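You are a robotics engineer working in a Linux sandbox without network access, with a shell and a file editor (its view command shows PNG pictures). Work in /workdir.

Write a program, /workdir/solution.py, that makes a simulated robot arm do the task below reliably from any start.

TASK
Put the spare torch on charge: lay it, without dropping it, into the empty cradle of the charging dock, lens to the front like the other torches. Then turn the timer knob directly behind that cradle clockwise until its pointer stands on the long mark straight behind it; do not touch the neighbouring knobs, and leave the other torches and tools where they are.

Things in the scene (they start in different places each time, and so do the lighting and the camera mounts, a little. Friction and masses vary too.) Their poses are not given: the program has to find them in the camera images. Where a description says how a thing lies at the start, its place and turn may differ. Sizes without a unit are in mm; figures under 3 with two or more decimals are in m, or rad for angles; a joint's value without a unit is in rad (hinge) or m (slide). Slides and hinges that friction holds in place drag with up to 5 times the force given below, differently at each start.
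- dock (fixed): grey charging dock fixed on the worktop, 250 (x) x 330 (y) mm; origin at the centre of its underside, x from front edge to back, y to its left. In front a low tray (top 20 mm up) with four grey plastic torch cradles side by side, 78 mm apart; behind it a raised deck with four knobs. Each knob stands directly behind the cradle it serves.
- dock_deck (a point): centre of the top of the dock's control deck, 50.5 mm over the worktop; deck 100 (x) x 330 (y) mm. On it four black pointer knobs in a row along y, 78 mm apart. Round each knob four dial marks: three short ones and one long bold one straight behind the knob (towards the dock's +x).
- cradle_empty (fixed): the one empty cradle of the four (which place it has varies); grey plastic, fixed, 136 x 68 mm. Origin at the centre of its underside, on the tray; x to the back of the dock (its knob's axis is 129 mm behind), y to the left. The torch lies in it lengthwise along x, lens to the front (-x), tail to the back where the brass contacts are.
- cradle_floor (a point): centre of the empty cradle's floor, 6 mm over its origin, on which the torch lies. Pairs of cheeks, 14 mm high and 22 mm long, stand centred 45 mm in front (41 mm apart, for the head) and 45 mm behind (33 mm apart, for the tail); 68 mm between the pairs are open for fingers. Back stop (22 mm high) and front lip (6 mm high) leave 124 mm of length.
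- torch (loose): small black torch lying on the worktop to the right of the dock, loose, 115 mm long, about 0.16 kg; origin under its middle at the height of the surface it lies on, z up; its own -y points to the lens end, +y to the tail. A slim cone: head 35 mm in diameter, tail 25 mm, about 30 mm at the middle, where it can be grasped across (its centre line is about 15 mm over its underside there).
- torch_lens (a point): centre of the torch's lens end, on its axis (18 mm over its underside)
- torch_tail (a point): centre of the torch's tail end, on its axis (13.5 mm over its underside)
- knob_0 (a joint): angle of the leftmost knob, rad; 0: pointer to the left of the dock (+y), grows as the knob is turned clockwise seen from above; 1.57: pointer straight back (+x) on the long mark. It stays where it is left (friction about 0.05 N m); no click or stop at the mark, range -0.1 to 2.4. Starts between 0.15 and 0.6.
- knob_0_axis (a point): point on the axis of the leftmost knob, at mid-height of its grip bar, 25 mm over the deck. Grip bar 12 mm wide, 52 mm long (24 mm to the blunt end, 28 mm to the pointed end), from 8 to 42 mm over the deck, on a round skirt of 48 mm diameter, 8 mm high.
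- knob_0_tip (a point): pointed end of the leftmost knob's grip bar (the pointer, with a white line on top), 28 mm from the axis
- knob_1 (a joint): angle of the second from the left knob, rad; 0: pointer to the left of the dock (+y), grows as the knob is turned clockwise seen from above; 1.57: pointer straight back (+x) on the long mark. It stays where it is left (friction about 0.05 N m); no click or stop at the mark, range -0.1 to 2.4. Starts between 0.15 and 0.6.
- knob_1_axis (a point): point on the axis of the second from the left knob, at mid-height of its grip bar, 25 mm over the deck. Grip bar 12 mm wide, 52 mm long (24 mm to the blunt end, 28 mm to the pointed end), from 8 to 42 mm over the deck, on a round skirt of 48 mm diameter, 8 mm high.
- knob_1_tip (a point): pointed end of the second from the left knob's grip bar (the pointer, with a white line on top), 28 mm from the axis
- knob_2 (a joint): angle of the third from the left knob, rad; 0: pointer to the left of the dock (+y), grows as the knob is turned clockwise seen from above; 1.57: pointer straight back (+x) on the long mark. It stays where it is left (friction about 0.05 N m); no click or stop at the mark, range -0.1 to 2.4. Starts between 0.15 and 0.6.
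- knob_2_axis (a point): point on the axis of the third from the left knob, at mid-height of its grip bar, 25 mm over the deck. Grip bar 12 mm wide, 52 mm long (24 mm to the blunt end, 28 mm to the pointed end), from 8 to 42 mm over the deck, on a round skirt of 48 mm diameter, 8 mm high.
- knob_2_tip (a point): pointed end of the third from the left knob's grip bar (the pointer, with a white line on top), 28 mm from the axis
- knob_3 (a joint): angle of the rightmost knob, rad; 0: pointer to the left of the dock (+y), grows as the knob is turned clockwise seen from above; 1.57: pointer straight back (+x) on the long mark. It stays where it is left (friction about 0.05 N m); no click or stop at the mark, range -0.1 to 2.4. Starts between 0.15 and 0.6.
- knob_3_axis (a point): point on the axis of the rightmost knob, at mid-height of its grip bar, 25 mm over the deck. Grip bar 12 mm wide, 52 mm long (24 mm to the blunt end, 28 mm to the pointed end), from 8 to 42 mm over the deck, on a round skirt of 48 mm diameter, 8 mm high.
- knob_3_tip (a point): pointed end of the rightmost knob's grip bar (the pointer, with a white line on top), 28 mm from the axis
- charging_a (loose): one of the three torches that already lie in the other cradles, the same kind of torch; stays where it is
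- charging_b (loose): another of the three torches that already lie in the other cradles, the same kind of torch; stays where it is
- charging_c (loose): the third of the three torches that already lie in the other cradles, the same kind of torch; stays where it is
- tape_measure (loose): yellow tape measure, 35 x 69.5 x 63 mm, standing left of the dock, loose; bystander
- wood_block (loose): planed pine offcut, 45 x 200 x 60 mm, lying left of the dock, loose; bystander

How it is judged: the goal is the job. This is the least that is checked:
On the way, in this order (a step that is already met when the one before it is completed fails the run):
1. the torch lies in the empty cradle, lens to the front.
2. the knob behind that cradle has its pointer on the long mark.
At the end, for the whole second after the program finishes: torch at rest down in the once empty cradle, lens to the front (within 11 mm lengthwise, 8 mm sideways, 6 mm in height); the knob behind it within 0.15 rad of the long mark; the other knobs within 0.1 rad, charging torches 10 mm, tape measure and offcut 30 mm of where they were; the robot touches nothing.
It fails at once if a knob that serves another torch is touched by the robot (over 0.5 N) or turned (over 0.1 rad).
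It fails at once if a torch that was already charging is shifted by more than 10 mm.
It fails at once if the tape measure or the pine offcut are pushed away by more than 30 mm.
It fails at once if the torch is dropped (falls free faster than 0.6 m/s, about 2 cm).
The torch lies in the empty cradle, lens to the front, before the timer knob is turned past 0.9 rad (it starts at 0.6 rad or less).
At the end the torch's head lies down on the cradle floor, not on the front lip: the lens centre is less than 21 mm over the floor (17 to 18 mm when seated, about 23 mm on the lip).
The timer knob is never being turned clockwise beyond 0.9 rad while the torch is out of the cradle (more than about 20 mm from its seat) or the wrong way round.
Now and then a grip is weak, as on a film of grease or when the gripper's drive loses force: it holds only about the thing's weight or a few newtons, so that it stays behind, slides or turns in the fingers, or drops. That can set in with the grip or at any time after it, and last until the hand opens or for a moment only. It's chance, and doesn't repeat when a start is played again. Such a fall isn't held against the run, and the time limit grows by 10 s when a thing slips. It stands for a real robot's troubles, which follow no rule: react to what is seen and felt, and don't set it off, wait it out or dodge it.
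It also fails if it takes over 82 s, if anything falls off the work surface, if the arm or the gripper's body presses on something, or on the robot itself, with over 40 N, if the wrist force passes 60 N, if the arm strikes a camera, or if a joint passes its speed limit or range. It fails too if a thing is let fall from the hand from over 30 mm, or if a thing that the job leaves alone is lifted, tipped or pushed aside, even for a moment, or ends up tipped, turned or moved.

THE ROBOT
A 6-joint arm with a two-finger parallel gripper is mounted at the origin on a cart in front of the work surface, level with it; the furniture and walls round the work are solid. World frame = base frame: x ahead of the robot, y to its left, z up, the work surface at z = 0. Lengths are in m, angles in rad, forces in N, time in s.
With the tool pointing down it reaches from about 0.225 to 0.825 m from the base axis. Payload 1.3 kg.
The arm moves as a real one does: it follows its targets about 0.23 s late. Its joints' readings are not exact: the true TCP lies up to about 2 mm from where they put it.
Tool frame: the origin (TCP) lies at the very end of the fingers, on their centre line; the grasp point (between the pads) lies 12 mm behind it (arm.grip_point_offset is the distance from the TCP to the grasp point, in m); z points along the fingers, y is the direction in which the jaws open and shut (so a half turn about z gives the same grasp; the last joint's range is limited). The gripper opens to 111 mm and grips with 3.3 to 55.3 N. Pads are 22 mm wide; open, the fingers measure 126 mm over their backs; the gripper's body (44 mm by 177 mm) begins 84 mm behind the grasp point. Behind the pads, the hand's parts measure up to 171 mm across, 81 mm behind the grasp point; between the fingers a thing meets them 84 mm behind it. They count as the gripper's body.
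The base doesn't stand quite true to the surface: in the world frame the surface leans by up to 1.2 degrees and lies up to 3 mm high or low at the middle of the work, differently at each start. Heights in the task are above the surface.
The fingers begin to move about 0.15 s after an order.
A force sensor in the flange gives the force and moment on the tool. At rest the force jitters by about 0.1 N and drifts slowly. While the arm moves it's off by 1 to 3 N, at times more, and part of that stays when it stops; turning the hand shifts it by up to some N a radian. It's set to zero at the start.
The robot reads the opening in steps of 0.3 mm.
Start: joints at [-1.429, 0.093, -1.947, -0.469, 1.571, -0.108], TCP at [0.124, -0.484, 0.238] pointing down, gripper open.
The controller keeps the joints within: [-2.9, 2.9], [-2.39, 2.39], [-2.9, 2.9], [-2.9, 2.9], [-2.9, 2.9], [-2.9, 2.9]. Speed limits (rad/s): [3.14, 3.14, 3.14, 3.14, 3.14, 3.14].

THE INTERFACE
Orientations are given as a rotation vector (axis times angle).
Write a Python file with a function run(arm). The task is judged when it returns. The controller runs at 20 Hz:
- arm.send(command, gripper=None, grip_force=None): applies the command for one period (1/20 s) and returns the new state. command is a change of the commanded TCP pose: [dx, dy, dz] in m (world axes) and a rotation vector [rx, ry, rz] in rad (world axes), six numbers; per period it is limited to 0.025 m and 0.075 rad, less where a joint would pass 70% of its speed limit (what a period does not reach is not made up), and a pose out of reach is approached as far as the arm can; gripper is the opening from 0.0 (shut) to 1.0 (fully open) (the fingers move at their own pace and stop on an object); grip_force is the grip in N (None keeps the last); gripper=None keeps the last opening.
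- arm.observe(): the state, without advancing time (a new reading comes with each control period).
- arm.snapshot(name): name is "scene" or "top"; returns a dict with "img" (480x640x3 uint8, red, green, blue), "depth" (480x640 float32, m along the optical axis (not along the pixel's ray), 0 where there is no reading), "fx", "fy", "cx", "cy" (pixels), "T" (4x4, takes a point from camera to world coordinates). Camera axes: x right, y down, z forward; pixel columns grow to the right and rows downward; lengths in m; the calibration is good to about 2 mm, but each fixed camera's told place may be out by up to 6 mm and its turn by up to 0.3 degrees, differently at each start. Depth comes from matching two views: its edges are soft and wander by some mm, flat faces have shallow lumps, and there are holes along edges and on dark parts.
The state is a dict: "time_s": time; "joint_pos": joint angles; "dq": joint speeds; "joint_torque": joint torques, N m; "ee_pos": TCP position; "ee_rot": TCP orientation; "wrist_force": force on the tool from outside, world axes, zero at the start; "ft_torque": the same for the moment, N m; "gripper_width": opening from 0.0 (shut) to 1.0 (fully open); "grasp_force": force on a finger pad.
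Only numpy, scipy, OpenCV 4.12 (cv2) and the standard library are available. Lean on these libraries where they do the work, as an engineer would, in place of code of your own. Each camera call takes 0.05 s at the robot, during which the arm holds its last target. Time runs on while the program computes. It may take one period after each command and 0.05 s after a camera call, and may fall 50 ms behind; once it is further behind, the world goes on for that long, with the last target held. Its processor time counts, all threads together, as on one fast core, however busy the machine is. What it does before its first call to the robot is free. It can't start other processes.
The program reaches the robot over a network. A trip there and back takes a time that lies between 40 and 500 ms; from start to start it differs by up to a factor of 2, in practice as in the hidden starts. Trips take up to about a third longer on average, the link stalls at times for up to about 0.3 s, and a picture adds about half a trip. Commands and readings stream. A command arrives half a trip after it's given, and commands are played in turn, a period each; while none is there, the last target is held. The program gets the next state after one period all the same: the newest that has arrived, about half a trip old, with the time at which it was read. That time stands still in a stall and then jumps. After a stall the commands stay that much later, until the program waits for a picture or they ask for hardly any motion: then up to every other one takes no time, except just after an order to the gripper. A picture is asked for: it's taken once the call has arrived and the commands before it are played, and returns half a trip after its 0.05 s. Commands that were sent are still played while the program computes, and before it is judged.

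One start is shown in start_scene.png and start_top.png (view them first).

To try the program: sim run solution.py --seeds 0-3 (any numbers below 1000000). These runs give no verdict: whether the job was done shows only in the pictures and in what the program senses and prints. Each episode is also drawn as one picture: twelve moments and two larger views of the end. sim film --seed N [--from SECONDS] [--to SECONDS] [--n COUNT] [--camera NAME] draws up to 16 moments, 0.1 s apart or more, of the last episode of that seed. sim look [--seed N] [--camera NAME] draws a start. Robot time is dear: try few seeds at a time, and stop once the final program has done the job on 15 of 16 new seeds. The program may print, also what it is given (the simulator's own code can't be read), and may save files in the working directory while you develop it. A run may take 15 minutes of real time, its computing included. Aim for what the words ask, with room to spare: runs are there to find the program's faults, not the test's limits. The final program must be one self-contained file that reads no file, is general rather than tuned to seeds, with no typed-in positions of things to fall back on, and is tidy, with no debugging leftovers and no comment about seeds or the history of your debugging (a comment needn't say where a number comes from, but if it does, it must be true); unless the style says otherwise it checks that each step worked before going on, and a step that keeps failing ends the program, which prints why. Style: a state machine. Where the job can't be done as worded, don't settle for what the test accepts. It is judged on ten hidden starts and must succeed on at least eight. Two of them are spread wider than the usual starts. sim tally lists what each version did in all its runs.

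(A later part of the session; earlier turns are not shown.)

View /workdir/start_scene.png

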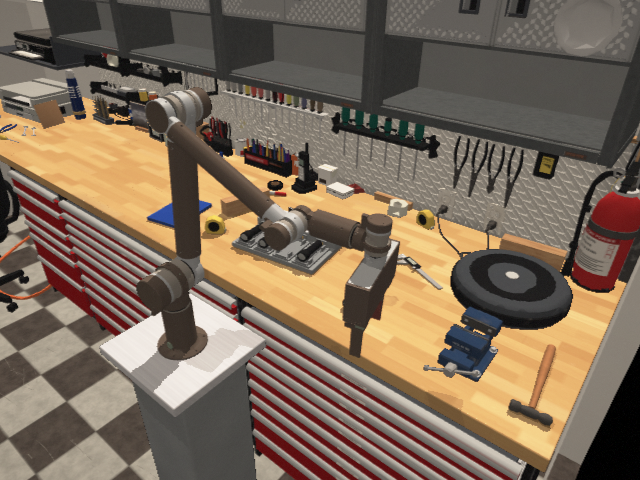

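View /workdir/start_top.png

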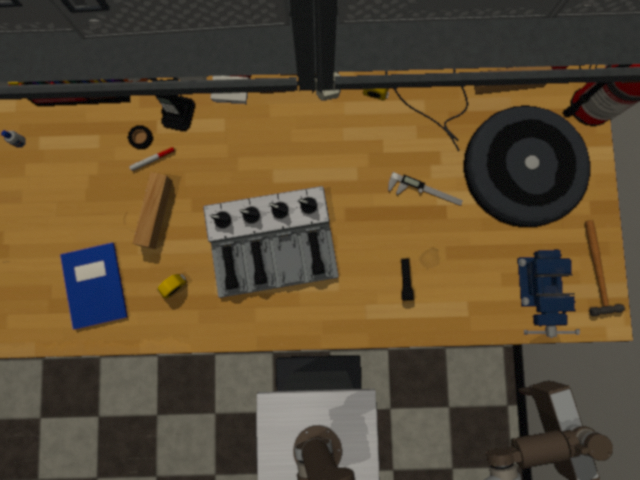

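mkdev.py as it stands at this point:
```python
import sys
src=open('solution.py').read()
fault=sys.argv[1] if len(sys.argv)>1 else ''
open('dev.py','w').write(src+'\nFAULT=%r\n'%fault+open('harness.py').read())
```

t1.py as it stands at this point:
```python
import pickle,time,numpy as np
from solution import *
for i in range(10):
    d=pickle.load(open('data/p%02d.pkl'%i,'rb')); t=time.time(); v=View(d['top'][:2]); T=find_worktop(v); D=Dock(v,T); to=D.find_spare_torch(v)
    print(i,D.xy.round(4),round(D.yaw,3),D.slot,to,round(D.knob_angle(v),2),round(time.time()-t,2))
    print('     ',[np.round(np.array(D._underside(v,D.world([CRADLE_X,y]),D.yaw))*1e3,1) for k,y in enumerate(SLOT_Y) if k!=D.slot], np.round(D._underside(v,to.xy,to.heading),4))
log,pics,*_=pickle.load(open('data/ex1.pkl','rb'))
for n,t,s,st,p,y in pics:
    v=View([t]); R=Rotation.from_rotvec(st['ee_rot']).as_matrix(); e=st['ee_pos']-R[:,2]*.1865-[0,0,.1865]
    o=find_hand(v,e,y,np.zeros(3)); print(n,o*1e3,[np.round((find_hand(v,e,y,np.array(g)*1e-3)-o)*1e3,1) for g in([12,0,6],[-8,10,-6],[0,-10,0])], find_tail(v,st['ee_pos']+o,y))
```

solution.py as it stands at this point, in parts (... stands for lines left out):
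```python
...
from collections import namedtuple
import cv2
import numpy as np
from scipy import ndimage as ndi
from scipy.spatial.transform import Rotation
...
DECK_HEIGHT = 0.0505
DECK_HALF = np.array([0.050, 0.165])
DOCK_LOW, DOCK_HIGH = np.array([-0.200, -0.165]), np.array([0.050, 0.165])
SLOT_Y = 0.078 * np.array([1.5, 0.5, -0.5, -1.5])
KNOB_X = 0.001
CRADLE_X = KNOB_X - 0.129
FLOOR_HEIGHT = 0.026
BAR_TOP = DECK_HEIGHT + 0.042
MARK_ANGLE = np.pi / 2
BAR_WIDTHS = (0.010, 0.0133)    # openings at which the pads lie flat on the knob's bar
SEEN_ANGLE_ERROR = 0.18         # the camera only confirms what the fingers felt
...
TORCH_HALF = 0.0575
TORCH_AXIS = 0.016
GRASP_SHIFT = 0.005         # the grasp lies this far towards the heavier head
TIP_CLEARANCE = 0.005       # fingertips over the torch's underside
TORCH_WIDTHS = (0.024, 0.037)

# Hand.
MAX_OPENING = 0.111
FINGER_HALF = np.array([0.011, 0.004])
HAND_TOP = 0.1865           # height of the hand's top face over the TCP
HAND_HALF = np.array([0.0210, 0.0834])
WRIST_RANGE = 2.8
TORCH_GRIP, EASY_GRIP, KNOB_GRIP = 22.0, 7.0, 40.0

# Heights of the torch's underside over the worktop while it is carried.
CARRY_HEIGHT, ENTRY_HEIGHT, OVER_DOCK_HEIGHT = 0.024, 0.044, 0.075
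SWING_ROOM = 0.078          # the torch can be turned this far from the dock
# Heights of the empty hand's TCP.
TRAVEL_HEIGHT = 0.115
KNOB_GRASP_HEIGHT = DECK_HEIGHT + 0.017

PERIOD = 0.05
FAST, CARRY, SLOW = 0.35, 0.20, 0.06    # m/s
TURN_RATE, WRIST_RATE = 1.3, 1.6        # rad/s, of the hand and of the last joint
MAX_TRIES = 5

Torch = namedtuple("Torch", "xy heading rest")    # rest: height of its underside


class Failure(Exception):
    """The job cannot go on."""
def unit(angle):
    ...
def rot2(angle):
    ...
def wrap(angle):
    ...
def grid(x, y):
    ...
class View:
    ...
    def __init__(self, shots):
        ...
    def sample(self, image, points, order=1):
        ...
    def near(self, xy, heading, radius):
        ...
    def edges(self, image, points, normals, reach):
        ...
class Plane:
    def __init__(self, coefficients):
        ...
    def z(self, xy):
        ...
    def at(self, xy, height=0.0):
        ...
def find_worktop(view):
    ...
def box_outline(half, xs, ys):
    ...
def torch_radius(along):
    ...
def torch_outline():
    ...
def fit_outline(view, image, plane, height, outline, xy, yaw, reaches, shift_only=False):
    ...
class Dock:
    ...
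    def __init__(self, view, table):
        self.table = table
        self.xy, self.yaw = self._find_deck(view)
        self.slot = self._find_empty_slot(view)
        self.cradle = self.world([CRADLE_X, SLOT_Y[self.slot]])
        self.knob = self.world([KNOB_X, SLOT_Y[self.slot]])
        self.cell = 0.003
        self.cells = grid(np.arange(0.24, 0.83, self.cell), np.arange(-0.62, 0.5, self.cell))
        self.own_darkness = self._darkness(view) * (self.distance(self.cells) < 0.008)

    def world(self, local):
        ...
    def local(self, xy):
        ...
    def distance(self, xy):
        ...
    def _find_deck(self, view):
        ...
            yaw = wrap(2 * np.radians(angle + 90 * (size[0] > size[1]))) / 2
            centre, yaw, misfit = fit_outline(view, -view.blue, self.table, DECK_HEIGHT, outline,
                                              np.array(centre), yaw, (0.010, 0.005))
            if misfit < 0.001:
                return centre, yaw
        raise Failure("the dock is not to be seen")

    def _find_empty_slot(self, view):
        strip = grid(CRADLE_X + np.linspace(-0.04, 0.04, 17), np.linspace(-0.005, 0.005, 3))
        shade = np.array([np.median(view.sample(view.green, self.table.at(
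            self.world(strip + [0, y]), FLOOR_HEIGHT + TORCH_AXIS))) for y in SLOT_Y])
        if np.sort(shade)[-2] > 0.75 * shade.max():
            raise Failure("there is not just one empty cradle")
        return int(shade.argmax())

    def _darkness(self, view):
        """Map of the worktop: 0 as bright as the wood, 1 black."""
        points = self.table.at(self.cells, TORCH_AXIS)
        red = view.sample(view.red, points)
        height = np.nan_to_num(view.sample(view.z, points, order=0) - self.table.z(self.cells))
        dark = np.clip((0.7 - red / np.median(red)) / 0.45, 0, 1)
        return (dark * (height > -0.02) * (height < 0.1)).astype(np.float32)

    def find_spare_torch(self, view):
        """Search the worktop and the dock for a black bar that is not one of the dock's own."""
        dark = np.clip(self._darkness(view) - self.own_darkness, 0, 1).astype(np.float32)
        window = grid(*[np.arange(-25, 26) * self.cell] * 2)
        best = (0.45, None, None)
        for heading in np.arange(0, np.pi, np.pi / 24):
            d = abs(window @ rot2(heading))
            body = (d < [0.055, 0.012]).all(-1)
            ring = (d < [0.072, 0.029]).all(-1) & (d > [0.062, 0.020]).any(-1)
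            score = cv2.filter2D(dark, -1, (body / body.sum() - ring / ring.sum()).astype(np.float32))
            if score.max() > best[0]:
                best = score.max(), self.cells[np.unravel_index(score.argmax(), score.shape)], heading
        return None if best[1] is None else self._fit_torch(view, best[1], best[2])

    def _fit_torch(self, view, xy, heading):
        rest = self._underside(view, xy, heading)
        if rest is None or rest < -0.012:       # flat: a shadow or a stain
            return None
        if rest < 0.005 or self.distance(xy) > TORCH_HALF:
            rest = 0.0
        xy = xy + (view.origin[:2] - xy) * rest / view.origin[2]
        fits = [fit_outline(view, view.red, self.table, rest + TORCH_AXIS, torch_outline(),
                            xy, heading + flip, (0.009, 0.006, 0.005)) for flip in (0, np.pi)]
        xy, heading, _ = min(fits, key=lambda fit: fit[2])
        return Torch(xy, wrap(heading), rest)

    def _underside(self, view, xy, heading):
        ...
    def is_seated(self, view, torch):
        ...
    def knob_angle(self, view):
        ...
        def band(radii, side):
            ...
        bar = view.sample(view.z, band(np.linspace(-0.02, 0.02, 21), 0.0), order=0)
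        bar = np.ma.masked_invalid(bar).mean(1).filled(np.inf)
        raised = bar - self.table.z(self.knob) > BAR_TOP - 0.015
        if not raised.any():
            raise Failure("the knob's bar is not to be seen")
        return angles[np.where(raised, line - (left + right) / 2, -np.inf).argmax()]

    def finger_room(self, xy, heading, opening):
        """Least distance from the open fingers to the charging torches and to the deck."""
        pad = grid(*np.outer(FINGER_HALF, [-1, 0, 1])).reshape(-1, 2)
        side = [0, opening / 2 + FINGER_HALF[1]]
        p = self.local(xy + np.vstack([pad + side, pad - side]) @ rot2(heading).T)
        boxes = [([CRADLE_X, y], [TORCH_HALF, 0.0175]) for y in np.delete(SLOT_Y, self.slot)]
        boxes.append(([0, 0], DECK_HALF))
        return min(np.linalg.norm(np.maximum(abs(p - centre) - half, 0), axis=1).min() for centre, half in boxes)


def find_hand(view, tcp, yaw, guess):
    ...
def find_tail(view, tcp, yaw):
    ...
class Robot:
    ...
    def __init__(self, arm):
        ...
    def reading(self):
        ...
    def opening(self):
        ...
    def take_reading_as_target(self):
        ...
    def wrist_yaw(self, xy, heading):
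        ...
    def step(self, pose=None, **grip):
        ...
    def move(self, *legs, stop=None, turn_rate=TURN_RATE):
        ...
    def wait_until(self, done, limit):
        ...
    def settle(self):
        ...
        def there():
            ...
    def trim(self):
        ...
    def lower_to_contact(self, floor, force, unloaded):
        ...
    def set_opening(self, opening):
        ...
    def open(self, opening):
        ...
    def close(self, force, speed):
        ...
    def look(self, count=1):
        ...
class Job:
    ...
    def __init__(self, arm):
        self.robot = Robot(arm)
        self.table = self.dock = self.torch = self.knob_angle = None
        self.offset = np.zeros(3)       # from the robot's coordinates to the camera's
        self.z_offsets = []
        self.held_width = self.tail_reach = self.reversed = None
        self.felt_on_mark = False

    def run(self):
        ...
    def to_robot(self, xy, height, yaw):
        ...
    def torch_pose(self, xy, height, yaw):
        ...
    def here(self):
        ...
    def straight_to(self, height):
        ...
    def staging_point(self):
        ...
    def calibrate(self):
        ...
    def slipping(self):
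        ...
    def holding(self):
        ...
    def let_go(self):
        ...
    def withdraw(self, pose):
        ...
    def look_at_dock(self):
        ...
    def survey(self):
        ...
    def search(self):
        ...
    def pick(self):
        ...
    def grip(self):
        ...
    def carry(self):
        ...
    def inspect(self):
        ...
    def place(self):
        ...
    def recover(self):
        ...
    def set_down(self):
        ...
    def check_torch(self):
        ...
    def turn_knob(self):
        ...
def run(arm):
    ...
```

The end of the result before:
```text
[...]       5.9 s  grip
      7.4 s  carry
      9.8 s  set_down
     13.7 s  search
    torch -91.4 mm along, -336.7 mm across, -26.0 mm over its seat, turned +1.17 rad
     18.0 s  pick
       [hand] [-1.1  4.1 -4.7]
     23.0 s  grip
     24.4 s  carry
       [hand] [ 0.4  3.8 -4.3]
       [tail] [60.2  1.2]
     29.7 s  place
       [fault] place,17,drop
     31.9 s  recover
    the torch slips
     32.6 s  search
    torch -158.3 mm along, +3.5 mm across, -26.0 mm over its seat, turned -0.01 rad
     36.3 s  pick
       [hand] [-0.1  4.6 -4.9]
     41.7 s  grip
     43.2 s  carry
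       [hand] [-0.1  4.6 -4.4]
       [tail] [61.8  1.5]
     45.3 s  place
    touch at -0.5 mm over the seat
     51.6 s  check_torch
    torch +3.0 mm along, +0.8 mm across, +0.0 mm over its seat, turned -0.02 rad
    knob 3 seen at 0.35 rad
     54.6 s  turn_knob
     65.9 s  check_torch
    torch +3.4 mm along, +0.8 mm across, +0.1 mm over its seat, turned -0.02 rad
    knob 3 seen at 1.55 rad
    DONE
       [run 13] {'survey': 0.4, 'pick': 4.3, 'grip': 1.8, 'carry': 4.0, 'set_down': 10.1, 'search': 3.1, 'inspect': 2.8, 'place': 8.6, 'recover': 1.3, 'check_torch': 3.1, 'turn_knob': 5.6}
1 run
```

```bash
cd /workdir; python3 - <<'E'
s=open('solution.py').read()
s=s.replace("self.table = self.dock = self.torch = self.knob_angle = None","self.table = self.dock = self.camera_xy = self.torch = self.knob_angle = None")
open('solution.py','w').write(s)
E
cat > mg.py <<'E'
import pickle,glob,numpy as np,solution as S
from solution import *
fo=S.fit_outline; rec=[]
def f(*a,**k):
    r=fo(*a,**k); rec.append((round(r[2]*1e3,2),len(a[4]))); return r
S.fit_outline=f
for fn in sorted(glob.glob('runs/*.pkl')):
    log,pics=pickle.load(open(fn,'rb')); v=View([p for _,p in pics[:2]]); T=find_worktop(v); D=Dock(v,T); o=['deck',rec[-1][0]]
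    D.find_spare_torch(v); o+=['torch',rec[-2][0],rec[-1][0]]
    for i,p in pics[2:]:
        n,t,s=log[i]
        if n in('pick','inspect'):
            r=find_hand(View([p]),s['ee_pos'],t[3],np.zeros(3)); o+=[n,rec[-1]]
    D.find_spare_torch(View([p for _,p in pics[-2:]])); o+=['seated',rec[-2][0],rec[-1][0]]
    print(fn[5:8],*o)
E
python3 mg.py | sed 's/np.float64//g'; sed -n '/^class Job/,$p' solution.py; python3 -m pyflakes solution.py
```

```text
000 deck 0.12 torch 1.81 0.54 pick ((0.25), 96) inspect ((0.25), 130) seated 1.42 0.47
001 deck 0.23 torch 1.46 0.88 pick ((0.32), 108) inspect ((0.22), 130) seated 0.7 1.95
002 deck 0.22 torch 1.42 0.25 pick ((0.24), 88) inspect ((0.32), 130) seated 0.73 1.58
003 deck 0.16 torch 1.56 0.31 pick ((0.32), 125) inspect ((0.42), 130) seated 1.6 0.67
004 deck 0.18 torch 0.39 1.67 pick ((0.11), 64) inspect ((0.16), 130) seated 0.6 1.77
005 deck 0.18 torch 1.85 0.51 pick ((0.13), 130) inspect ((0.22), 130) seated 0.84 1.78
006 deck 0.15 torch 1.38 0.44 pick ((0.31), 129) inspect ((0.23), 130) seated 1.46 1.0
007 deck 0.15 torch 1.63 0.49 pick ((0.31), 113) inspect ((0.26), 130) seated 0.74 1.81
008 deck 0.15 torch 1.38 0.44 pick ((0.31), 129) pick ((0.21), 89) inspect ((0.22), 130) seated 1.44 0.99
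009 deck 0.18 torch 0.39 1.67 pick ((0.13), 64) inspect ((0.15), 130) pick ((0.36), 130) inspect ((0.15), 130) pick ((0.22), 130) inspect ((0.18), 130) seated 0.5 1.64
010 deck 0.19 torch 0.55 1.56 pick ((0.3), 123) inspect ((0.23), 130) seated 1.49 0.45
011 deck 0.22 torch 1.42 0.25 pick ((0.22), 82) inspect ((0.28), 130) seated 0.79 1.66
012 deck 0.11 torch 1.26 0.44 pick ((0.26), 120) inspect ((0.28), 130) pick ((0.37), 130) inspect ((0.27), 130) pick ((0.32), 130) inspect ((0.29), 130) seated 1.51 0.82
013 deck 0.15 torch 0.22 1.4 pick ((0.32), 129) pick ((0.15), 69) inspect ((0.29), 130) pick ((0.35), 130) inspect ((0.36), 130) seated 1.42 0.59
class Job:
    """State machine: each state is a method that returns the next state, or None at the end."""

    def __init__(self, arm):
        self.robot = Robot(arm)
        self.table = self.dock = self.camera_xy = self.torch = self.knob_angle = None
        self.offset = np.zeros(3)       # from the robot's coordinates to the camera's
        self.z_offsets = []
        self.held_width = self.tail_reach = self.reversed = None
        self.felt_on_mark = False

    def run(self):
        state, visits = self.survey, {}
        while state:
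            name = state.__name__
            visits[name] = visits.get(name, 0) + 1
            if visits[name] > MAX_TRIES:
                raise Failure(f"step '{name}' was tried {MAX_TRIES} times without success")
            print(f"{self.robot.state['time_s']:5.1f} s  {name}")
            state = state()

    # -- helpers

    def to_robot(self, xy, height, yaw):
        return np.r_[self.table.at(xy, height) - self.offset, yaw]

    def torch_pose(self, xy, height, yaw):
        """Pose of the hand that holds the torch with its underside at this height."""
        return self.to_robot(xy, height + TIP_CLEARANCE, yaw)

    def here(self):
        return self.robot.target[:2] + self.offset[:2]

    def straight_to(self, height):
        return self.to_robot(self.here(), height, self.robot.target[3])

    def staging_point(self):
        """In front of the empty cradle, where the camera sees the whole dock and a held torch's tail."""
        x = np.clip(self.dock.local(self.camera_xy)[0], DOCK_LOW[0] - 0.11, DOCK_LOW[0] - SWING_ROOM)
        return self.dock.world([x, SLOT_Y[self.dock.slot]])

    def calibrate(self):
        """Measure the camera's offset at the hand's present place; returns the picture."""
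        self.robot.trim()
        for _ in range(3):
            view, pose = self.robot.look(), self.robot.reading()
            offset = find_hand(view, pose[:3], pose[3], self.offset)
            if offset is not None:
                self.z_offsets.append(offset[2])
                self.offset = np.r_[offset[:2], np.mean(self.z_offsets[-2:])]
                return view
        raise Failure("the camera does not make out the hand")

    def slipping(self):
        return (abs(self.robot.opening() - self.held_width) > 0.0012
                or self.robot.state["grasp_force"] < 0.5 * TORCH_GRIP)

    def holding(self):
        return TORCH_WIDTHS[0] < self.robot.opening() < TORCH_WIDTHS[1]

    def let_go(self):
        self.robot.open(max(0.046, self.robot.opening() + 0.012))

    def withdraw(self, pose):
        """Straight up out of the work, then over to the pose."""
        height = self.robot.target[2] + self.offset[2] - self.table.z(self.here())
        self.robot.move((self.straight_to(min(height + 0.03, TRAVEL_HEIGHT)), SLOW),
                        (self.straight_to(TRAVEL_HEIGHT + 0.01), CARRY), (pose, FAST))
        self.robot.settle()

    def look_at_dock(self):
        self.withdraw(self.to_robot(self.staging_point(), TRAVEL_HEIGHT, self.dock.yaw))
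        return self.robot.look(2)

    # -- states

    def survey(self):
        view = self.robot.look(2)
        try:
            self.table = find_worktop(view)
            self.dock = Dock(view, self.table)
        except Failure as problem:
            print(problem)
            return self.survey
        self.camera_xy = view.origin[:2]
        self.torch = self.dock.find_spare_torch(view)
        return self.pick if self.torch else self.search

    def search(self):
        """Take the arm out of the picture and find the torch, wherever it has ended up."""
        self.withdraw(np.r_[0.8 * self.robot.home[:2] + [0.06, 0], 0.16, self.robot.home[3] / 2])
        view = self.robot.look(2)
        self.torch = self.dock.find_spare_torch(view)
        if self.torch is None:
            return self.search
        return self.check_torch if self.dock.is_seated(view, self.torch) else self.pick

    def pick(self):
        robot, torch = self.robot, self.torch
        xy = torch.xy - GRASP_SHIFT * unit(torch.heading)
        opening = next((o for o in (0.060, 0.052, 0.044)
                        if self.dock.finger_room(xy, torch.heading, o) > 0.003), None)
        if opening is None:
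            raise Failure("the torch lies where the fingers would touch the deck or another torch")
        yaw = robot.wrist_yaw(xy, torch.heading)
        self.reversed = yaw is None
        if self.reversed:
            yaw = robot.wrist_yaw(xy, torch.heading + np.pi)
        robot.set_opening(opening)
        robot.move((self.to_robot(xy, TRAVEL_HEIGHT + 0.01, yaw), FAST),
                   (self.to_robot(xy, torch.rest + 0.055, yaw), CARRY))
        self.calibrate()

        unloaded = robot.state["wrist_force"][2]
        grasp = self.torch_pose(xy, torch.rest, yaw)
        robot.move((grasp + [0, 0, 0.04, 0], SLOW), (grasp + [0, 0, 0.015 if torch.rest else 0, 0], SLOW))
        robot.lower_to_contact(grasp[2], 5.0, unloaded)
        return self.grip

    def grip(self):
        opening = self.robot.opening()
        firm = self.robot.close(TORCH_GRIP, 0.04)
        self.held_width, held = self.robot.opening(), self.holding()
        if held and firm:
            return self.carry
        print("the grip is weak" if held else "the fingers did not close on the torch")
        self.robot.open(opening)
        return self.grip if held else self.search

    def carry(self):
        """Lift the torch and take it round the dock, over free worktop, to the staging point."""
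        robot, dock = self.robot, self.dock
        start, goal, yaw = dock.local(self.here()), dock.local(self.staging_point()), robot.target[3]
        front, side = DOCK_LOW - SWING_ROOM
        lift = self.torch.rest + CARRY_HEIGHT
        if self.torch.rest and abs(start[1] - goal[1]) > 0.01:
            lift = max(lift, OVER_DOCK_HEIGHT)
        moves = [[(self.torch_pose(dock.world(start), lift, yaw), SLOW)]]

        route = [start]
        if start[0] > front + 0.005 and abs(start[1]) < -side:
            route = [[start[0], side] if start[1] < DOCK_LOW[1] else [goal[0], start[1]]]
            moves.append([(self.torch_pose(dock.world(route[0]), lift, yaw), CARRY)])
        if self.reversed:
            # The wrist cannot reach the cradle from this grasp: turn the torch and take it anew.
            route.append(route[0])
            end_yaw = yaw + np.pi / 2 * np.sign(wrap(dock.yaw - self.torch.heading))
        else:
            route += [[front, np.copysign(side, start[1])], goal] if route[0][0] > front + 0.005 else [goal]
            end_yaw = dock.yaw
        lengths = np.cumsum(np.linalg.norm(np.diff(route, axis=0), axis=1) + 1e-6)
        moves.append([(self.torch_pose(dock.world(p), CARRY_HEIGHT, yaw + share * (end_yaw - yaw)), CARRY)
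                      for p, share in zip(route[1:], lengths / lengths[-1])])

        if not all(robot.move(*legs, stop=self.slipping) for legs in moves):
            return self.recover
        return self.set_down if self.reversed else self.inspect

    def inspect(self):
        """Measure the camera's offset next to the cradle, and how the torch sits in the hand."""
        view, pose = self.calibrate(), self.robot.reading()
        if self.slipping():
            return self.recover
        tail = find_tail(view, pose[:3] + self.offset, pose[3])
        if tail is None or abs(tail[1]) > 0.008:
            print("the torch does not sit true in the hand")
            return self.set_down
        self.tail_reach = tail[0]
        return self.place

    def place(self):
        robot, dock = self.robot, self.dock
        # Aim a little short: play in the wrist shifts the hand outwards as it takes load.
        xy = dock.cradle + (TORCH_HALF - 0.0005 - self.tail_reach) * unit(dock.yaw)
        if not robot.move((self.straight_to(ENTRY_HEIGHT + TIP_CLEARANCE), 2 * SLOW), stop=self.slipping):
            return self.recover
        robot.move((self.torch_pose(xy, ENTRY_HEIGHT, dock.yaw), CARRY), stop=lambda: not self.holding())
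        robot.settle()
        if not self.holding():
            return self.recover

        seat = self.torch_pose(xy, FLOOR_HEIGHT, dock.yaw)[2]
        touched = robot.lower_to_contact(seat - 0.005, 4.0, robot.state["wrist_force"][2])
        print(f"{'touch' if touched else 'no touch'} at {(robot.reading()[2] - seat) * 1e3:+.1f} mm over the seat")
        self.let_go()
        return self.check_torch

    def recover(self):
        print("the torch slips")
        self.robot.settle()
        if self.holding():
            return self.set_down
        self.let_go()
        return self.search

    def set_down(self):
        """Lay the torch down where it is, with a grip so light that it can level itself."""
        robot = self.robot
        robot.settle()
        unloaded = robot.state["wrist_force"][2]
        if self.dock.distance(self.here()) > TORCH_HALF:
            low = self.straight_to(TIP_CLEARANCE + 0.012)
            robot.move((np.r_[low[:2], min(low[2], robot.target[2]), low[3]], SLOW))
        robot.step(grip_force=EASY_GRIP)
        robot.lower_to_contact(self.straight_to(TIP_CLEARANCE - 0.002)[2], 8.0, unloaded)
        self.let_go()
        return self.search

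    def check_torch(self):
        view = self.look_at_dock()
        self.torch = self.dock.find_spare_torch(view)
        if not self.dock.is_seated(view, self.torch):
            return self.pick if self.torch and self.torch.rest else self.search
        self.knob_angle = self.dock.knob_angle(view)
        print(f"knob {self.dock.slot} seen at {self.knob_angle:.2f} rad")
        if self.felt_on_mark and abs(self.knob_angle - MARK_ANGLE) < SEEN_ANGLE_ERROR:
            return None
        return self.turn_knob

    def turn_knob(self):
        robot, dock = self.robot, self.dock
        yaw = dock.yaw + MARK_ANGLE - self.knob_angle
        self.felt_on_mark = False
        robot.set_opening(0.036)
        robot.move((self.to_robot(dock.knob, TRAVEL_HEIGHT, yaw), FAST))
        robot.settle()
        unloaded = robot.state["wrist_force"]
        bar_top = self.to_robot(dock.knob, BAR_TOP, yaw)
        robot.move((bar_top + [0, 0, 0.004, 0], SLOW))
        if robot.lower_to_contact(bar_top[2] - 0.006, 6.0, unloaded[2]):
            print("the fingers landed on the knob")
            return self.check_torch
        robot.move((self.to_robot(dock.knob, KNOB_GRASP_HEIGHT, yaw), SLOW))
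        robot.settle()
        if robot.close(KNOB_GRIP, 0.022) and BAR_WIDTHS[0] < robot.opening() < 0.02:
            # The knob has pulled the hand onto its axis: turn it there.
            robot.move((np.r_[robot.reading()[:2], robot.target[2], dock.yaw], SLOW), turn_rate=0.8,
                       stop=lambda: np.linalg.norm(robot.state["wrist_force"] - unloaded) > 30.0)
            robot.settle()
            self.felt_on_mark = (BAR_WIDTHS[0] < robot.opening() < BAR_WIDTHS[1]
                                 and abs(robot.reading()[3] - dock.yaw) < 0.03)
        if not self.felt_on_mark:
            print("the fingers did not bring the bar to the mark")
        robot.open(max(0.032, robot.opening() + 0.01))
        return self.check_torch


def run(arm):
    try:
        Job(arm).run()
        print("done: the torch is on charge and its timer is set")
    except Failure as problem:
        print("giving up:", problem)
```

```bash
cd /workdir; python3 - <<'E'
s=open('solution.py').read()
def rep(a,b):
    global s
    assert s.count(a)==1,a
    s=s.replace(a,b)
rep("""        fits = [fit_outline(view, view.red, self.table,""","""        # Cut off the brighter shades, so that a shadow's edge is not taken for the torch's.
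        patch = xy + grid(np.linspace(-0.05, 0.05, 21), np.linspace(-0.04, 0.04, 21)) @ rot2(heading).T
        black, bright = np.percentile(view.sample(view.red, self.table.at(patch, rest + TORCH_AXIS)), [10, 80])
        image = np.minimum(view.red, black + 0.45 * (bright - black))
        fits = [fit_outline(view, image, self.table,""")
rep('''    def finger_room(self, xy, heading, opening):
        """Least distance from the open fingers to the charging torches and to the deck."""''','''    def finger_room(self, torch, xy, opening):
        """Least distance from the open fingers to the charging torches and to the dock's walls."""''')
rep("pad - side]) @ rot2(heading).T)\n","pad - side]) @ rot2(torch.heading).T)\n")
rep("        boxes.append(([0, 0], DECK_HALF))\n","        boxes.append(([0, 0], DECK_HALF) if torch.rest else ((DOCK_HIGH + DOCK_LOW) / 2, (DOCK_HIGH - DOCK_LOW) / 2))\n")
rep("""        opening = next((o for o in (0.060, 0.052, 0.044)
                        if self.dock.finger_room(xy, torch.heading, o) > 0.003), None)""","""        opening = next((o for o in (0.060, 0.052, 0.044) if self.dock.finger_room(torch, xy, o) > 0.003), None)""")
rep("would touch the deck or","would touch the dock or")
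rep("22.0, 7.0, 40.0","22.0, 7.0, 32.0")
a=s.index("        if robot.close(KNOB_GRIP"); b=s.index("        if not self.felt_on_mark:")
s=s[:a]+'''
        def trouble():
            return (not BAR_WIDTHS[0] < robot.opening() < BAR_WIDTHS[1] + 0.003
                    or np.linalg.norm(robot.state["wrist_force"] - unloaded) > 30.0)

        if robot.close(KNOB_GRIP, 0.022) and not trouble():
            # The knob has pulled the hand onto its axis: turn it there.
            on_mark = np.r_[robot.reading()[:2], robot.target[2], dock.yaw]
            if robot.move((on_mark, SLOW), turn_rate=0.8, stop=trouble):
                robot.settle()
                self.felt_on_mark = robot.opening() < BAR_WIDTHS[1] and abs(robot.reading()[3] - dock.yaw) < 0.03
'''+s[b:]
rep("""        robot.open(max(0.032, robot.opening() + 0.01))
""","""        robot.open(max(0.032, robot.opening() + 0.01))
        robot.settle()
""")
open('solution.py','w').write(s)
E
cat >> mg.py <<'E'
    v=View([p for _,p in pics[-2:]]); D.is_seated(v,D.find_spare_torch(v))
E
python3 mg.py | sed 's/np.float64//g; s/pick.*seated/seated/'; python3 t1.py 2>&1 | head -1; python3 - <<'E'
import pickle,numpy as np
from solution import *
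for i in range(10):
    d=pickle.load(open('data/p%02d.pkl'%i,'rb')); v=View(d['top'][:2]); D=Dock(v,find_worktop(v)); t=D.find_spare_torch(v); print(i,t.xy.round(4),round(t.heading,3))
E
```

```text
000 deck 0.12 torch 1.31 0.48 seated 1.63 0.55
torch +4.5 mm along, +0.3 mm across, -0.9 mm over its seat, turned +0.00 rad
001 deck 0.23 torch 1.73 0.42 seated 0.73 1.42
torch +3.7 mm along, +2.8 mm across, -0.9 mm over its seat, turned +0.01 rad
002 deck 0.22 torch 1.43 0.25 seated 0.72 1.56
torch +2.9 mm along, +0.2 mm across, +1.3 mm over its seat, turned +0.01 rad
003 deck 0.16 torch 1.39 0.28 seated 1.55 0.77
torch +3.6 mm along, +0.9 mm across, -1.7 mm over its seat, turned -0.02 rad
004 deck 0.18 torch 0.35 1.4 seated 0.63 1.34
torch +4.8 mm along, +0.4 mm across, -1.8 mm over its seat, turned -0.00 rad
005 deck 0.18 torch 1.39 0.5 seated 1.05 1.75
torch +3.1 mm along, +1.8 mm across, -2.2 mm over its seat, turned -0.00 rad
006 deck 0.15 torch 1.66 0.25 seated 1.46 0.62
torch +4.2 mm along, +0.9 mm across, -0.2 mm over its seat, turned -0.01 rad
007 deck 0.15 torch 1.61 0.47 seated 0.76 1.41
torch +3.2 mm along, +2.7 mm across, -0.6 mm over its seat, turned +0.01 rad
008 deck 0.15 torch 1.66 0.25 seated 1.47 0.63
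torch +4.1 mm along, +0.5 mm across, -0.9 mm over its seat, turned -0.02 rad
009 deck 0.18 torch 0.35 1.4 seated 0.57 1.4
torch +4.8 mm along, +0.7 mm across, -1.6 mm over its seat, turned -0.00 rad
010 deck 0.19 torch 0.34 1.47 seated 1.38 0.42
torch +3.4 mm along, +1.8 mm across, -0.3 mm over its seat, turned -0.03 rad
011 deck 0.22 torch 1.43 0.25 seated 0.75 1.59
torch +2.5 mm along, +0.1 mm across, +0.1 mm over its seat, turned +0.01 rad
012 deck 0.11 torch 1.4 0.2 seated 1.38 0.64
torch +3.9 mm along, -0.5 mm across, +1.0 mm over its seat, turned +0.00 rad
013 deck 0.15 torch 0.23 1.37 seated 1.43 0.59
torch +3.2 mm along, +0.8 mm across, +0.1 mm over its seat, turned -0.02 rad
0 [0.6247 0.1161] -0.15 2 Torch(xy=array([ 0.37634338, -0.34029644]), heading=np.float64(-1.8442802966729124), rest=0.0) 0.2 0.34
0 [ 0.3763 -0.3403] -1.844
1 [ 0.5567 -0.315 ] -2.665
2 [ 0.4558 -0.3016] 1.023
3 [ 0.4543 -0.166 ] -1.027
4 [ 0.3911 -0.3585] -2.597
5 [ 0.5757 -0.3228] 3.117
6 [ 0.3758 -0.3277] -0.927
7 [ 0.4727 -0.3567] -2.993
8 [ 0.4748 -0.3587] 1.084
9 [ 0.4907 -0.2481] -0.971
```

```bash
cd /workdir; sim run solution.py --seeds 100-107 | tee b1.txt | grep -v -E " s  (survey|inspect|pick|grip|carry|place|check_torch|turn_knob)|printed"
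```

```text
seed 100: ran (37.37 s, 0.22 s of it while the program computed)
  peaks (forces smoothed over 0.04 s; joint_speed as a share of its limit): {'wrist_N': 8.51, 'joint_speed': 0.42}
    touch at +1.0 mm over the seat
    torch +3.4 mm along, +0.2 mm across, -0.1 mm over its seat, turned +0.01 rad
    knob 2 seen at 0.46 rad
    torch +3.3 mm along, +0.2 mm across, +0.1 mm over its seat, turned +0.01 rad
    knob 2 seen at 1.51 rad
    done: the torch is on charge and its timer is set
seed 101: ran (42.03 s, 0.21 s of it while the program computed)
  peaks (forces smoothed over 0.04 s; joint_speed as a share of its limit): {'wrist_N': 17.98, 'joint_speed': 0.4}
    touch at +0.2 mm over the seat
    torch +1.2 mm along, +1.3 mm across, -1.1 mm over its seat, turned +0.01 rad
    knob 2 seen at 0.15 rad
    torch +1.5 mm along, +1.3 mm across, -2.7 mm over its seat, turned +0.01 rad
    knob 2 seen at 1.61 rad
    done: the torch is on charge and its timer is set
seed 102: ran (42.55 s, 0.17 s of it while the program computed)
  peaks (forces smoothed over 0.04 s; joint_speed as a share of its limit): {'wrist_N': 12.62, 'joint_speed': 0.37}
    the grip is weak
    touch at -2.3 mm over the seat
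    torch -0.1 mm along, +0.7 mm across, +1.3 mm over its seat, turned +0.01 rad
    knob 3 seen at 0.48 rad
    torch +0.1 mm along, +0.8 mm across, +0.6 mm over its seat, turned +0.01 rad
    knob 3 seen at 1.56 rad
    done: the torch is on charge and its timer is set
seed 103: ran (39.38 s, 0.15 s of it while the program computed)
  peaks (forces smoothed over 0.04 s; joint_speed as a share of its limit): {'wrist_N': 16.75, 'joint_speed': 0.38}
    touch at -0.4 mm over the seat
    torch +2.9 mm along, +1.5 mm across, +0.8 mm over its seat, turned +0.01 rad
    knob 3 seen at 0.18 rad
    torch +2.9 mm along, +1.4 mm across, +1.2 mm over its seat, turned +0.01 rad
    knob 3 seen at 1.61 rad
    done: the torch is on charge and its timer is set
seed 104: ran (41.63 s, 0.13 s of it while the program computed)
  peaks (forces smoothed over 0.04 s; joint_speed as a share of its limit): {'wrist_N': 9.01, 'joint_speed': 0.45}
    touch at +0.9 mm over the seat
    torch +3.2 mm along, +1.6 mm across, +0.7 mm over its seat, turned -0.00 rad
    knob 0 seen at 0.39 rad
    torch +3.3 mm along, +1.6 mm across, +0.0 mm over its seat, turned -0.00 rad
    knob 0 seen at 1.54 rad
    done: the torch is on charge and its timer is set
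seed 105: ran (42.22 s, 0.18 s of it while the program computed)
  peaks (forces smoothed over 0.04 s; joint_speed as a share of its limit): {'wrist_N': 7.38, 'joint_speed': 0.45}
    touch at -0.0 mm over the seat
    torch +4.1 mm along, +1.5 mm across, +1.4 mm over its seat, turned -0.01 rad
    knob 0 seen at 0.27 rad
    torch +4.1 mm along, +1.5 mm across, +1.1 mm over its seat, turned -0.01 rad
    knob 0 seen at 1.54 rad
    done: the torch is on charge and its timer is set
seed 106: ran (57.57 s, 0.45 s of it while the program computed)
  peaks (forces smoothed over 0.04 s; joint_speed as a share of its limit): {'wrist_N': 9.97, 'joint_speed': 0.51}
    touch at -1.0 mm over the seat
    torch -89.2 mm along, -593.7 mm across, -26.0 mm over its seat, turned -2.81 rad
     21.8 s  search
    torch +2.7 mm along, -0.2 mm across, -0.9 mm over its seat, turned -0.01 rad
    torch -89.3 mm along, -593.4 mm across, -26.0 mm over its seat, turned -2.80 rad
     29.4 s  search
    torch +2.7 mm along, -0.3 mm across, -1.1 mm over its seat, turned -0.01 rad
    torch -89.7 mm along, -594.0 mm across, -26.0 mm over its seat, turned -2.81 rad
     37.1 s  search
    torch +2.7 mm along, -0.3 mm across, -0.2 mm over its seat, turned -0.01 rad
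    torch -89.2 mm along, -592.9 mm across, -26.0 mm over its seat, turned +0.28 rad
     44.8 s  search
    torch +2.9 mm along, -0.2 mm across, -1.2 mm over its seat, turned -0.01 rad
    torch -90.5 mm along, -594.0 mm across, -26.0 mm over its seat, turned -2.80 rad
     52.4 s  search
    torch +2.9 mm along, -0.2 mm across, -1.8 mm over its seat, turned -0.01 rad
    giving up: step 'check_torch' was tried 5 times without success
seed 107: ran (42.16 s, 0.22 s of it while the program computed)
  peaks (forces smoothed over 0.04 s; joint_speed as a share of its limit): {'wrist_N': 8.62, 'joint_speed': 0.39}
    the grip is weak
    touch at -0.4 mm over the seat
    torch +4.0 mm along, -0.0 mm across, -1.3 mm over its seat, turned -0.00 rad
    knob 2 seen at 0.41 rad
    torch +2.8 mm along, -0.0 mm across, -0.6 mm over its seat, turned -0.00 rad
    knob 2 seen at 1.57 rad
    done: the torch is on charge and its timer is set
seed 100 drawn, picture: /workdir/pics/film_33_100.png
seed 101 drawn, picture: /workdir/pics/film_33_101.png
seed 102 drawn, picture: /workdir/pics/film_33_102.png
seed 103 drawn, picture: /workdir/pics/film_33_103.png
seed 104 drawn, picture: /workdir/pics/film_33_104.png
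seed 105 drawn, picture: /workdir/pics/film_33_105.png
seed 106 drawn, picture: /workdir/pics/film_33_106.png
seed 107 drawn, picture: /workdir/pics/film_33_107.png
8 run
```

```bash
cd /workdir; python3 mkdev.py; sed -i 's/^MAX_TRIES = 5/MAX_TRIES = 1/' dev.py; sim run dev.py --seeds 106 | tail -6; python3 - <<'E'
import pickle,glob,numpy as np,cv2
from solution import *
log,pics=pickle.load(open(sorted(glob.glob('runs/*'))[-1],'rb'))
v0=View([p for _,p in pics[:2]]); D=Dock(v0,find_worktop(v0)); print([(i,log[min(i,len(log)-1)][0]) for i,_ in pics])
v=View([p for _,p in pics[4:6]])
f=lambda a:cv2.cvtColor(cv2.resize((a[::-1,::-1]*255).astype(np.uint8),(900,480)),cv2.COLOR_GRAY2BGR)
cv2.imwrite('v.png',np.vstack([np.hstack([pics[0][1]['img'][...,::-1],f(D._darkness(v0))]),np.hstack([pics[4][1]['img'][...,::-1],f(np.clip(D._darkness(v)-D.own_darkness,0,1))])]))
E
```

View /workdir/v.png

```text
     22.1 s  search
    torch +3.0 mm along, -0.4 mm across, -0.3 mm over its seat, turned -0.01 rad
    GIVE UP step 'check_torch' was tried 1 times without success
       [run 14] {'survey': 0.3, 'pick': 5.5, 'grip': 4.3, 'carry': 6.6, 'inspect': 3.6, 'place': 11.8, 'check_torch': 4.2, 'search': 4.4}
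seed 106 drawn, picture: /workdir/pics/film_34_106.png
1 run
[(0, 'survey'), (0, 'survey'), (109, 'pick'), (246, 'inspect'), (411, 'check_torch'), (411, 'check_torch'), (475, 'search'), (475, 'search')]
```

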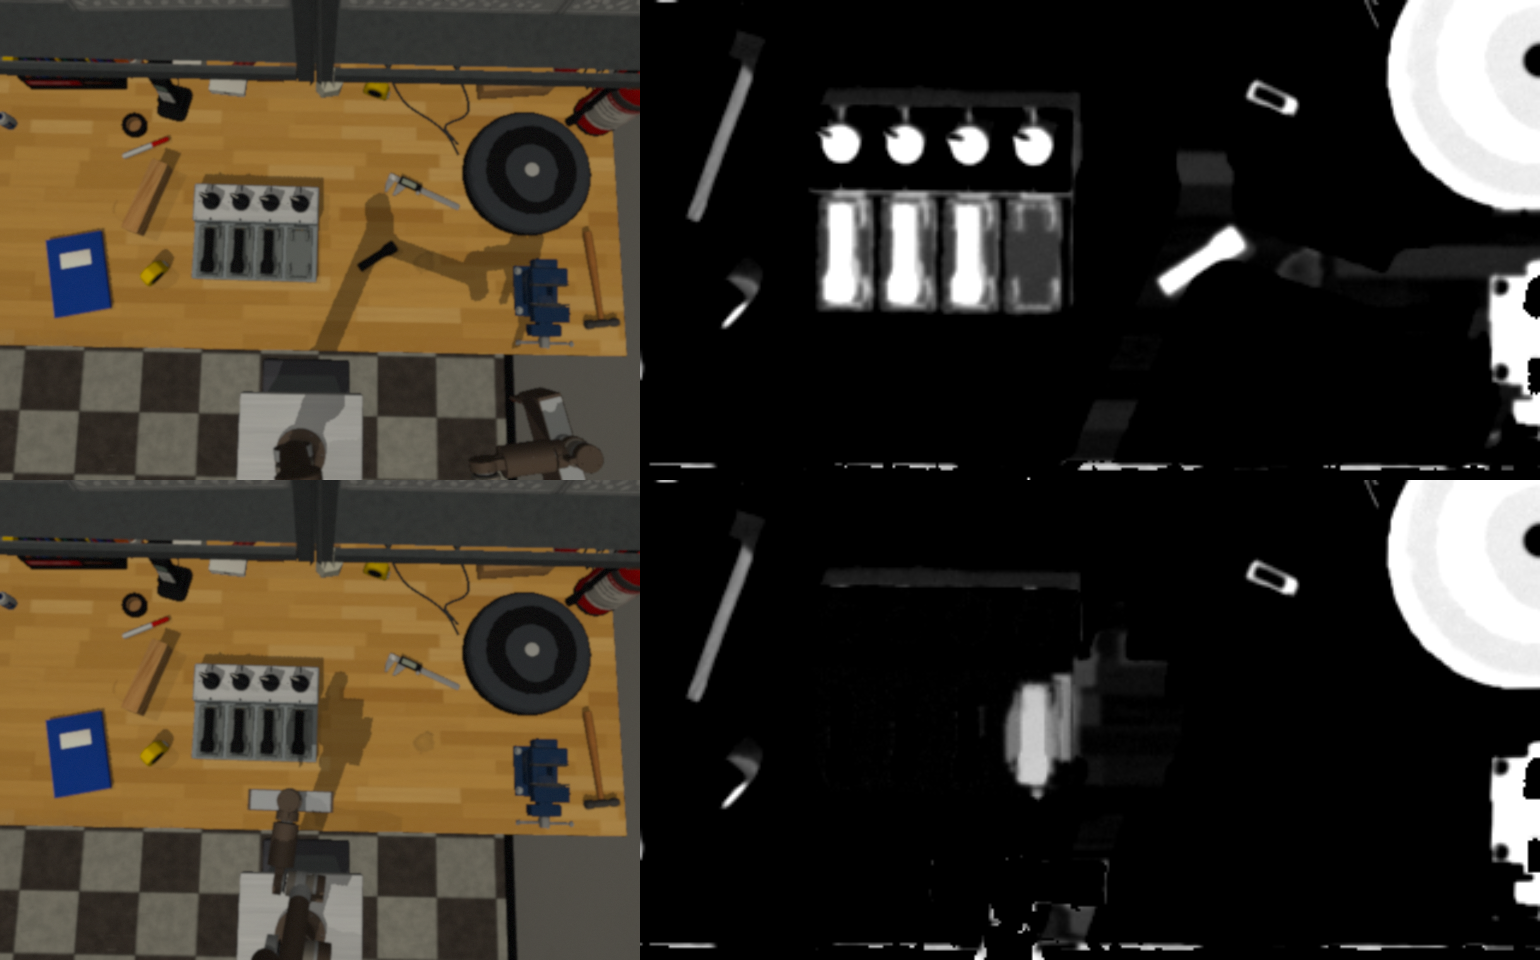

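```bash
cd /workdir; python3 - <<'E'
s=open('solution.py').read()
def rep(a,b):
    global s
    assert s.count(a)==1,a
    s=s.replace(a,b)
rep("self.slot = self._find_empty_slot(view)","self.slot, self.black = self._find_empty_slot(view)")
rep("self.own_darkness = self._darkness(view) * (self.distance(self.cells) < 0.008)","self.background = self._darkness(view) * (self.distance(self.cells) < 0.008)")
rep("""    def _find_empty_slot(self, view):
""","""    def _find_empty_slot(self, view):
        \"\"\"The slot with no black torch in it, and the shade of the torches in the others.\"\"\"
""")
rep("np.median(view.sample(view.green, self.table.at(\n","np.median(view.sample(view.red, self.table.at(\n")
rep("return int(shade.argmax())","return int(shade.argmax()), np.sort(shade)[1]")
rep("0 as bright as the wood, 1 black.","0 about as bright as the wood, 1 as black as a torch.")
rep("        dark = np.clip((0.7 - red / np.median(red)) / 0.45, 0, 1)\n","        dark = np.clip(1 - (red - self.black) / (0.6 * (np.median(red) - self.black)), 0, 1)\n")
a=s.index("    def find_spare_torch"); b=s.index("    def _fit_torch")
s=s[:a]+'''    def learn_background(self, view, torch):
        """From now on, ignore every dark thing in this view but the spare torch."""
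        on_torch = (abs((self.cells - torch.xy) @ rot2(torch.heading)) < [0.08, 0.04]).all(-1)
        self.background = np.where(on_torch, self.background, self._darkness(view))

    def find_spare_torch(self, view):
        """Search the worktop and the dock for a raised black bar that is not background."""
        dark = np.clip(self._darkness(view) - self.background, 0, 1).astype(np.float32)
        window = grid(*[np.arange(-25, 26) * self.cell] * 2)
        headings, scores = np.arange(24) * np.pi / 24, []
        for heading in headings:
            d = abs(window @ rot2(heading))
            body = (d < [0.055, 0.012]).all(-1)
            ring = (d < [0.072, 0.029]).all(-1) & (d > [0.062, 0.020]).any(-1)
            scores.append(cv2.filter2D(dark, -1, (body / body.sum() - ring / ring.sum()).astype(np.float32)))
        scores = np.array(scores)
        while scores.max() > 0.25:
            turn, row, col = np.unravel_index(scores.argmax(), scores.shape)
            torch = self._fit_torch(view, self.cells[row, col], headings[turn])
            if torch:
                return torch
            scores[:, np.linalg.norm(self.cells - self.cells[row, col], axis=-1) < 0.04] = 0
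        return None

'''+s[b:]
rep("""        xy, heading, _ = min(fits, key=lambda fit: fit[2])
        return Torch(xy, wrap(heading), rest)""","""        xy, heading, misfit = min(fits, key=lambda fit: fit[2])
        return Torch(xy, wrap(heading), rest) if misfit < 0.0018 else None""")
rep("""        self.torch = self.dock.find_spare_torch(view)
        return self.pick if self.torch else self.search
""","""        self.torch = self.dock.find_spare_torch(view)
        if self.torch is None:
            print("the spare torch is not to be seen")
            return self.survey
        self.dock.learn_background(view, self.torch)
        return self.pick
""")
open('solution.py','w').write(s)
E
cat > mg2.py <<'E'
import pickle,glob,numpy as np
src=open('solution.py').read().replace("        while scores.max() > 0.25:\n","""        S=scores.max(0); k=np.unravel_index(S.argmax(),S.shape); REC.append('%.2f/%.2f'%(S.max(),S[np.linalg.norm(self.cells-self.cells[k],axis=-1)>.08].max()))
        while scores.max() > 0.25:\n""").replace("        return Torch(xy, wrap(heading), rest) if","        REC.append('(%.1f %.1f h%.0f)'%(misfit*1e3,max(f[2] for f in fits)*1e3,rest*1e3))\n        return Torch(xy, wrap(heading), rest) if")
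REC=[]; exec(src)
for fn in sorted(glob.glob('runs/*.pkl')+glob.glob('data/p*.pkl')):
    d=pickle.load(open(fn,'rb')); REC.clear()
    log,pics=d if fn[0]=='r' else ([],[(0,p) for p in d['top'][:2]])
    v=View([p for _,p in pics[:2]]); D=Dock(v,find_worktop(v)); t=D.find_spare_torch(v); D.learn_background(v,t)
    for j in range(2,len(pics)-1):
        if pics[j][0]==pics[j+1][0]: REC.append('|'); D.find_spare_torch(View([pics[j][1],pics[j+1][1]]))
    print(fn[5:8],D.slot,*REC)
E
python3 mg2.py
```

```text
p00 2 0.81/0.57 (0.5 1.3 h0)
p01 0 0.88/0.59 (0.4 1.7 h0)
p02 2 0.86/0.56 (0.4 1.4 h0)
p03 1 0.84/0.59 (0.3 1.4 h0)
p04 3 0.88/0.62 (0.2 1.4 h0)
p05 1 0.88/0.61 (0.2 1.7 h0)
p06 1 0.79/0.56 (0.5 1.4 h0)
p07 0 0.90/0.59 (0.5 1.6 h0)
p08 2 0.86/0.58 (0.4 1.4 h0)
p09 3 0.85/0.58 (0.4 1.3 h0)
000 2 0.81/0.57 (0.5 1.3 h0) | 0.93/0.21 (0.6 1.6 h26) | 0.93/0.21 (0.5 1.6 h25)
001 0 0.88/0.59 (0.4 1.7 h0) | 0.89/0.22 (0.7 1.4 h23) | 0.89/0.22 (0.7 1.4 h23)
002 3 0.88/0.62 (0.2 1.4 h0) | 0.93/0.23 (0.7 1.6 h27) | 0.93/0.23 (0.7 1.6 h27)
003 1 0.84/0.59 (0.3 1.4 h0) | 0.92/0.24 (0.8 1.6 h25) | 0.92/0.24 (0.8 1.5 h24)
004 2 0.86/0.56 (0.4 1.4 h0) | 0.87/0.30 (0.6 1.4 h25) | 0.87/0.29 (0.6 1.4 h25) | 0.87/0.25 (0.6 1.4 h24) | 0.87/0.21 (0.6 1.3 h24) | 0.87/0.24 (0.6 1.3 h24)
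005 1 0.79/0.56 (0.5 1.4 h0) | 0.94/0.24 (1.1 1.7 h23) | 0.94/0.24 (1.0 1.7 h24)
006 1 0.88/0.61 (0.2 1.7 h0) | 0.90/0.18 (0.6 1.4 h26) | 0.90/0.18 (0.6 1.4 h25) | 0.91/0.18 (0.6 1.5 h26) | 0.90/0.18 (0.6 1.5 h24) | 0.90/0.18 (0.6 1.5 h26)
007 0 0.90/0.59 (0.5 1.6 h0) | 0.93/0.25 (0.8 1.4 h25) | 0.93/0.26 (0.8 1.4 h25)
008 1 0.88/0.61 (0.2 1.7 h0) | 0.85/0.19 (0.6 1.6 h0) | 0.91/0.19 (0.6 1.5 h26) | 0.91/0.19 (0.6 1.5 h24)
009 2 0.86/0.56 (0.4 1.4 h0) | 0.87/0.24 (0.4 1.3 h25) | 0.82/0.23 (0.2 1.5 h0) | 0.88/0.25 (0.6 1.4 h25) | 0.88/0.22 (0.6 1.4 h24)
010 2 0.91/0.60 (0.3 1.5 h0) | 0.94/0.23 (0.4 1.4 h25) | 0.94/0.22 (0.4 1.4 h26) | 0.94/0.23 (0.4 1.4 h26)
011 3 0.88/0.62 (0.2 1.4 h0) | 0.93/0.24 (0.7 1.6 h27) | 0.93/0.23 (0.7 1.6 h26)
012 2 0.87/0.57 (0.2 1.6 h0) | 0.82/0.23 (0.8 1.4 h21) | 0.85/0.15 (0.2 1.5 h0) | 0.74/0.17 (0.7 1.4 h27) | 0.74/0.15 (0.6 1.4 h27)
013 3 0.88/0.61 (0.2 1.4 h0) | 0.87/0.19 (0.6 1.3 h0) | 0.84/0.18 (0.3 1.4 h0) | 0.92/0.22 (0.6 1.4 h26) | 0.92/0.22 (0.6 1.4 h26)
014 3 0.87/0.56 (0.6 1.4 h0) | 0.69/0.18 (0.5 1.7 h25) | 0.85/0.20 (0.5 1.5 h25)
```

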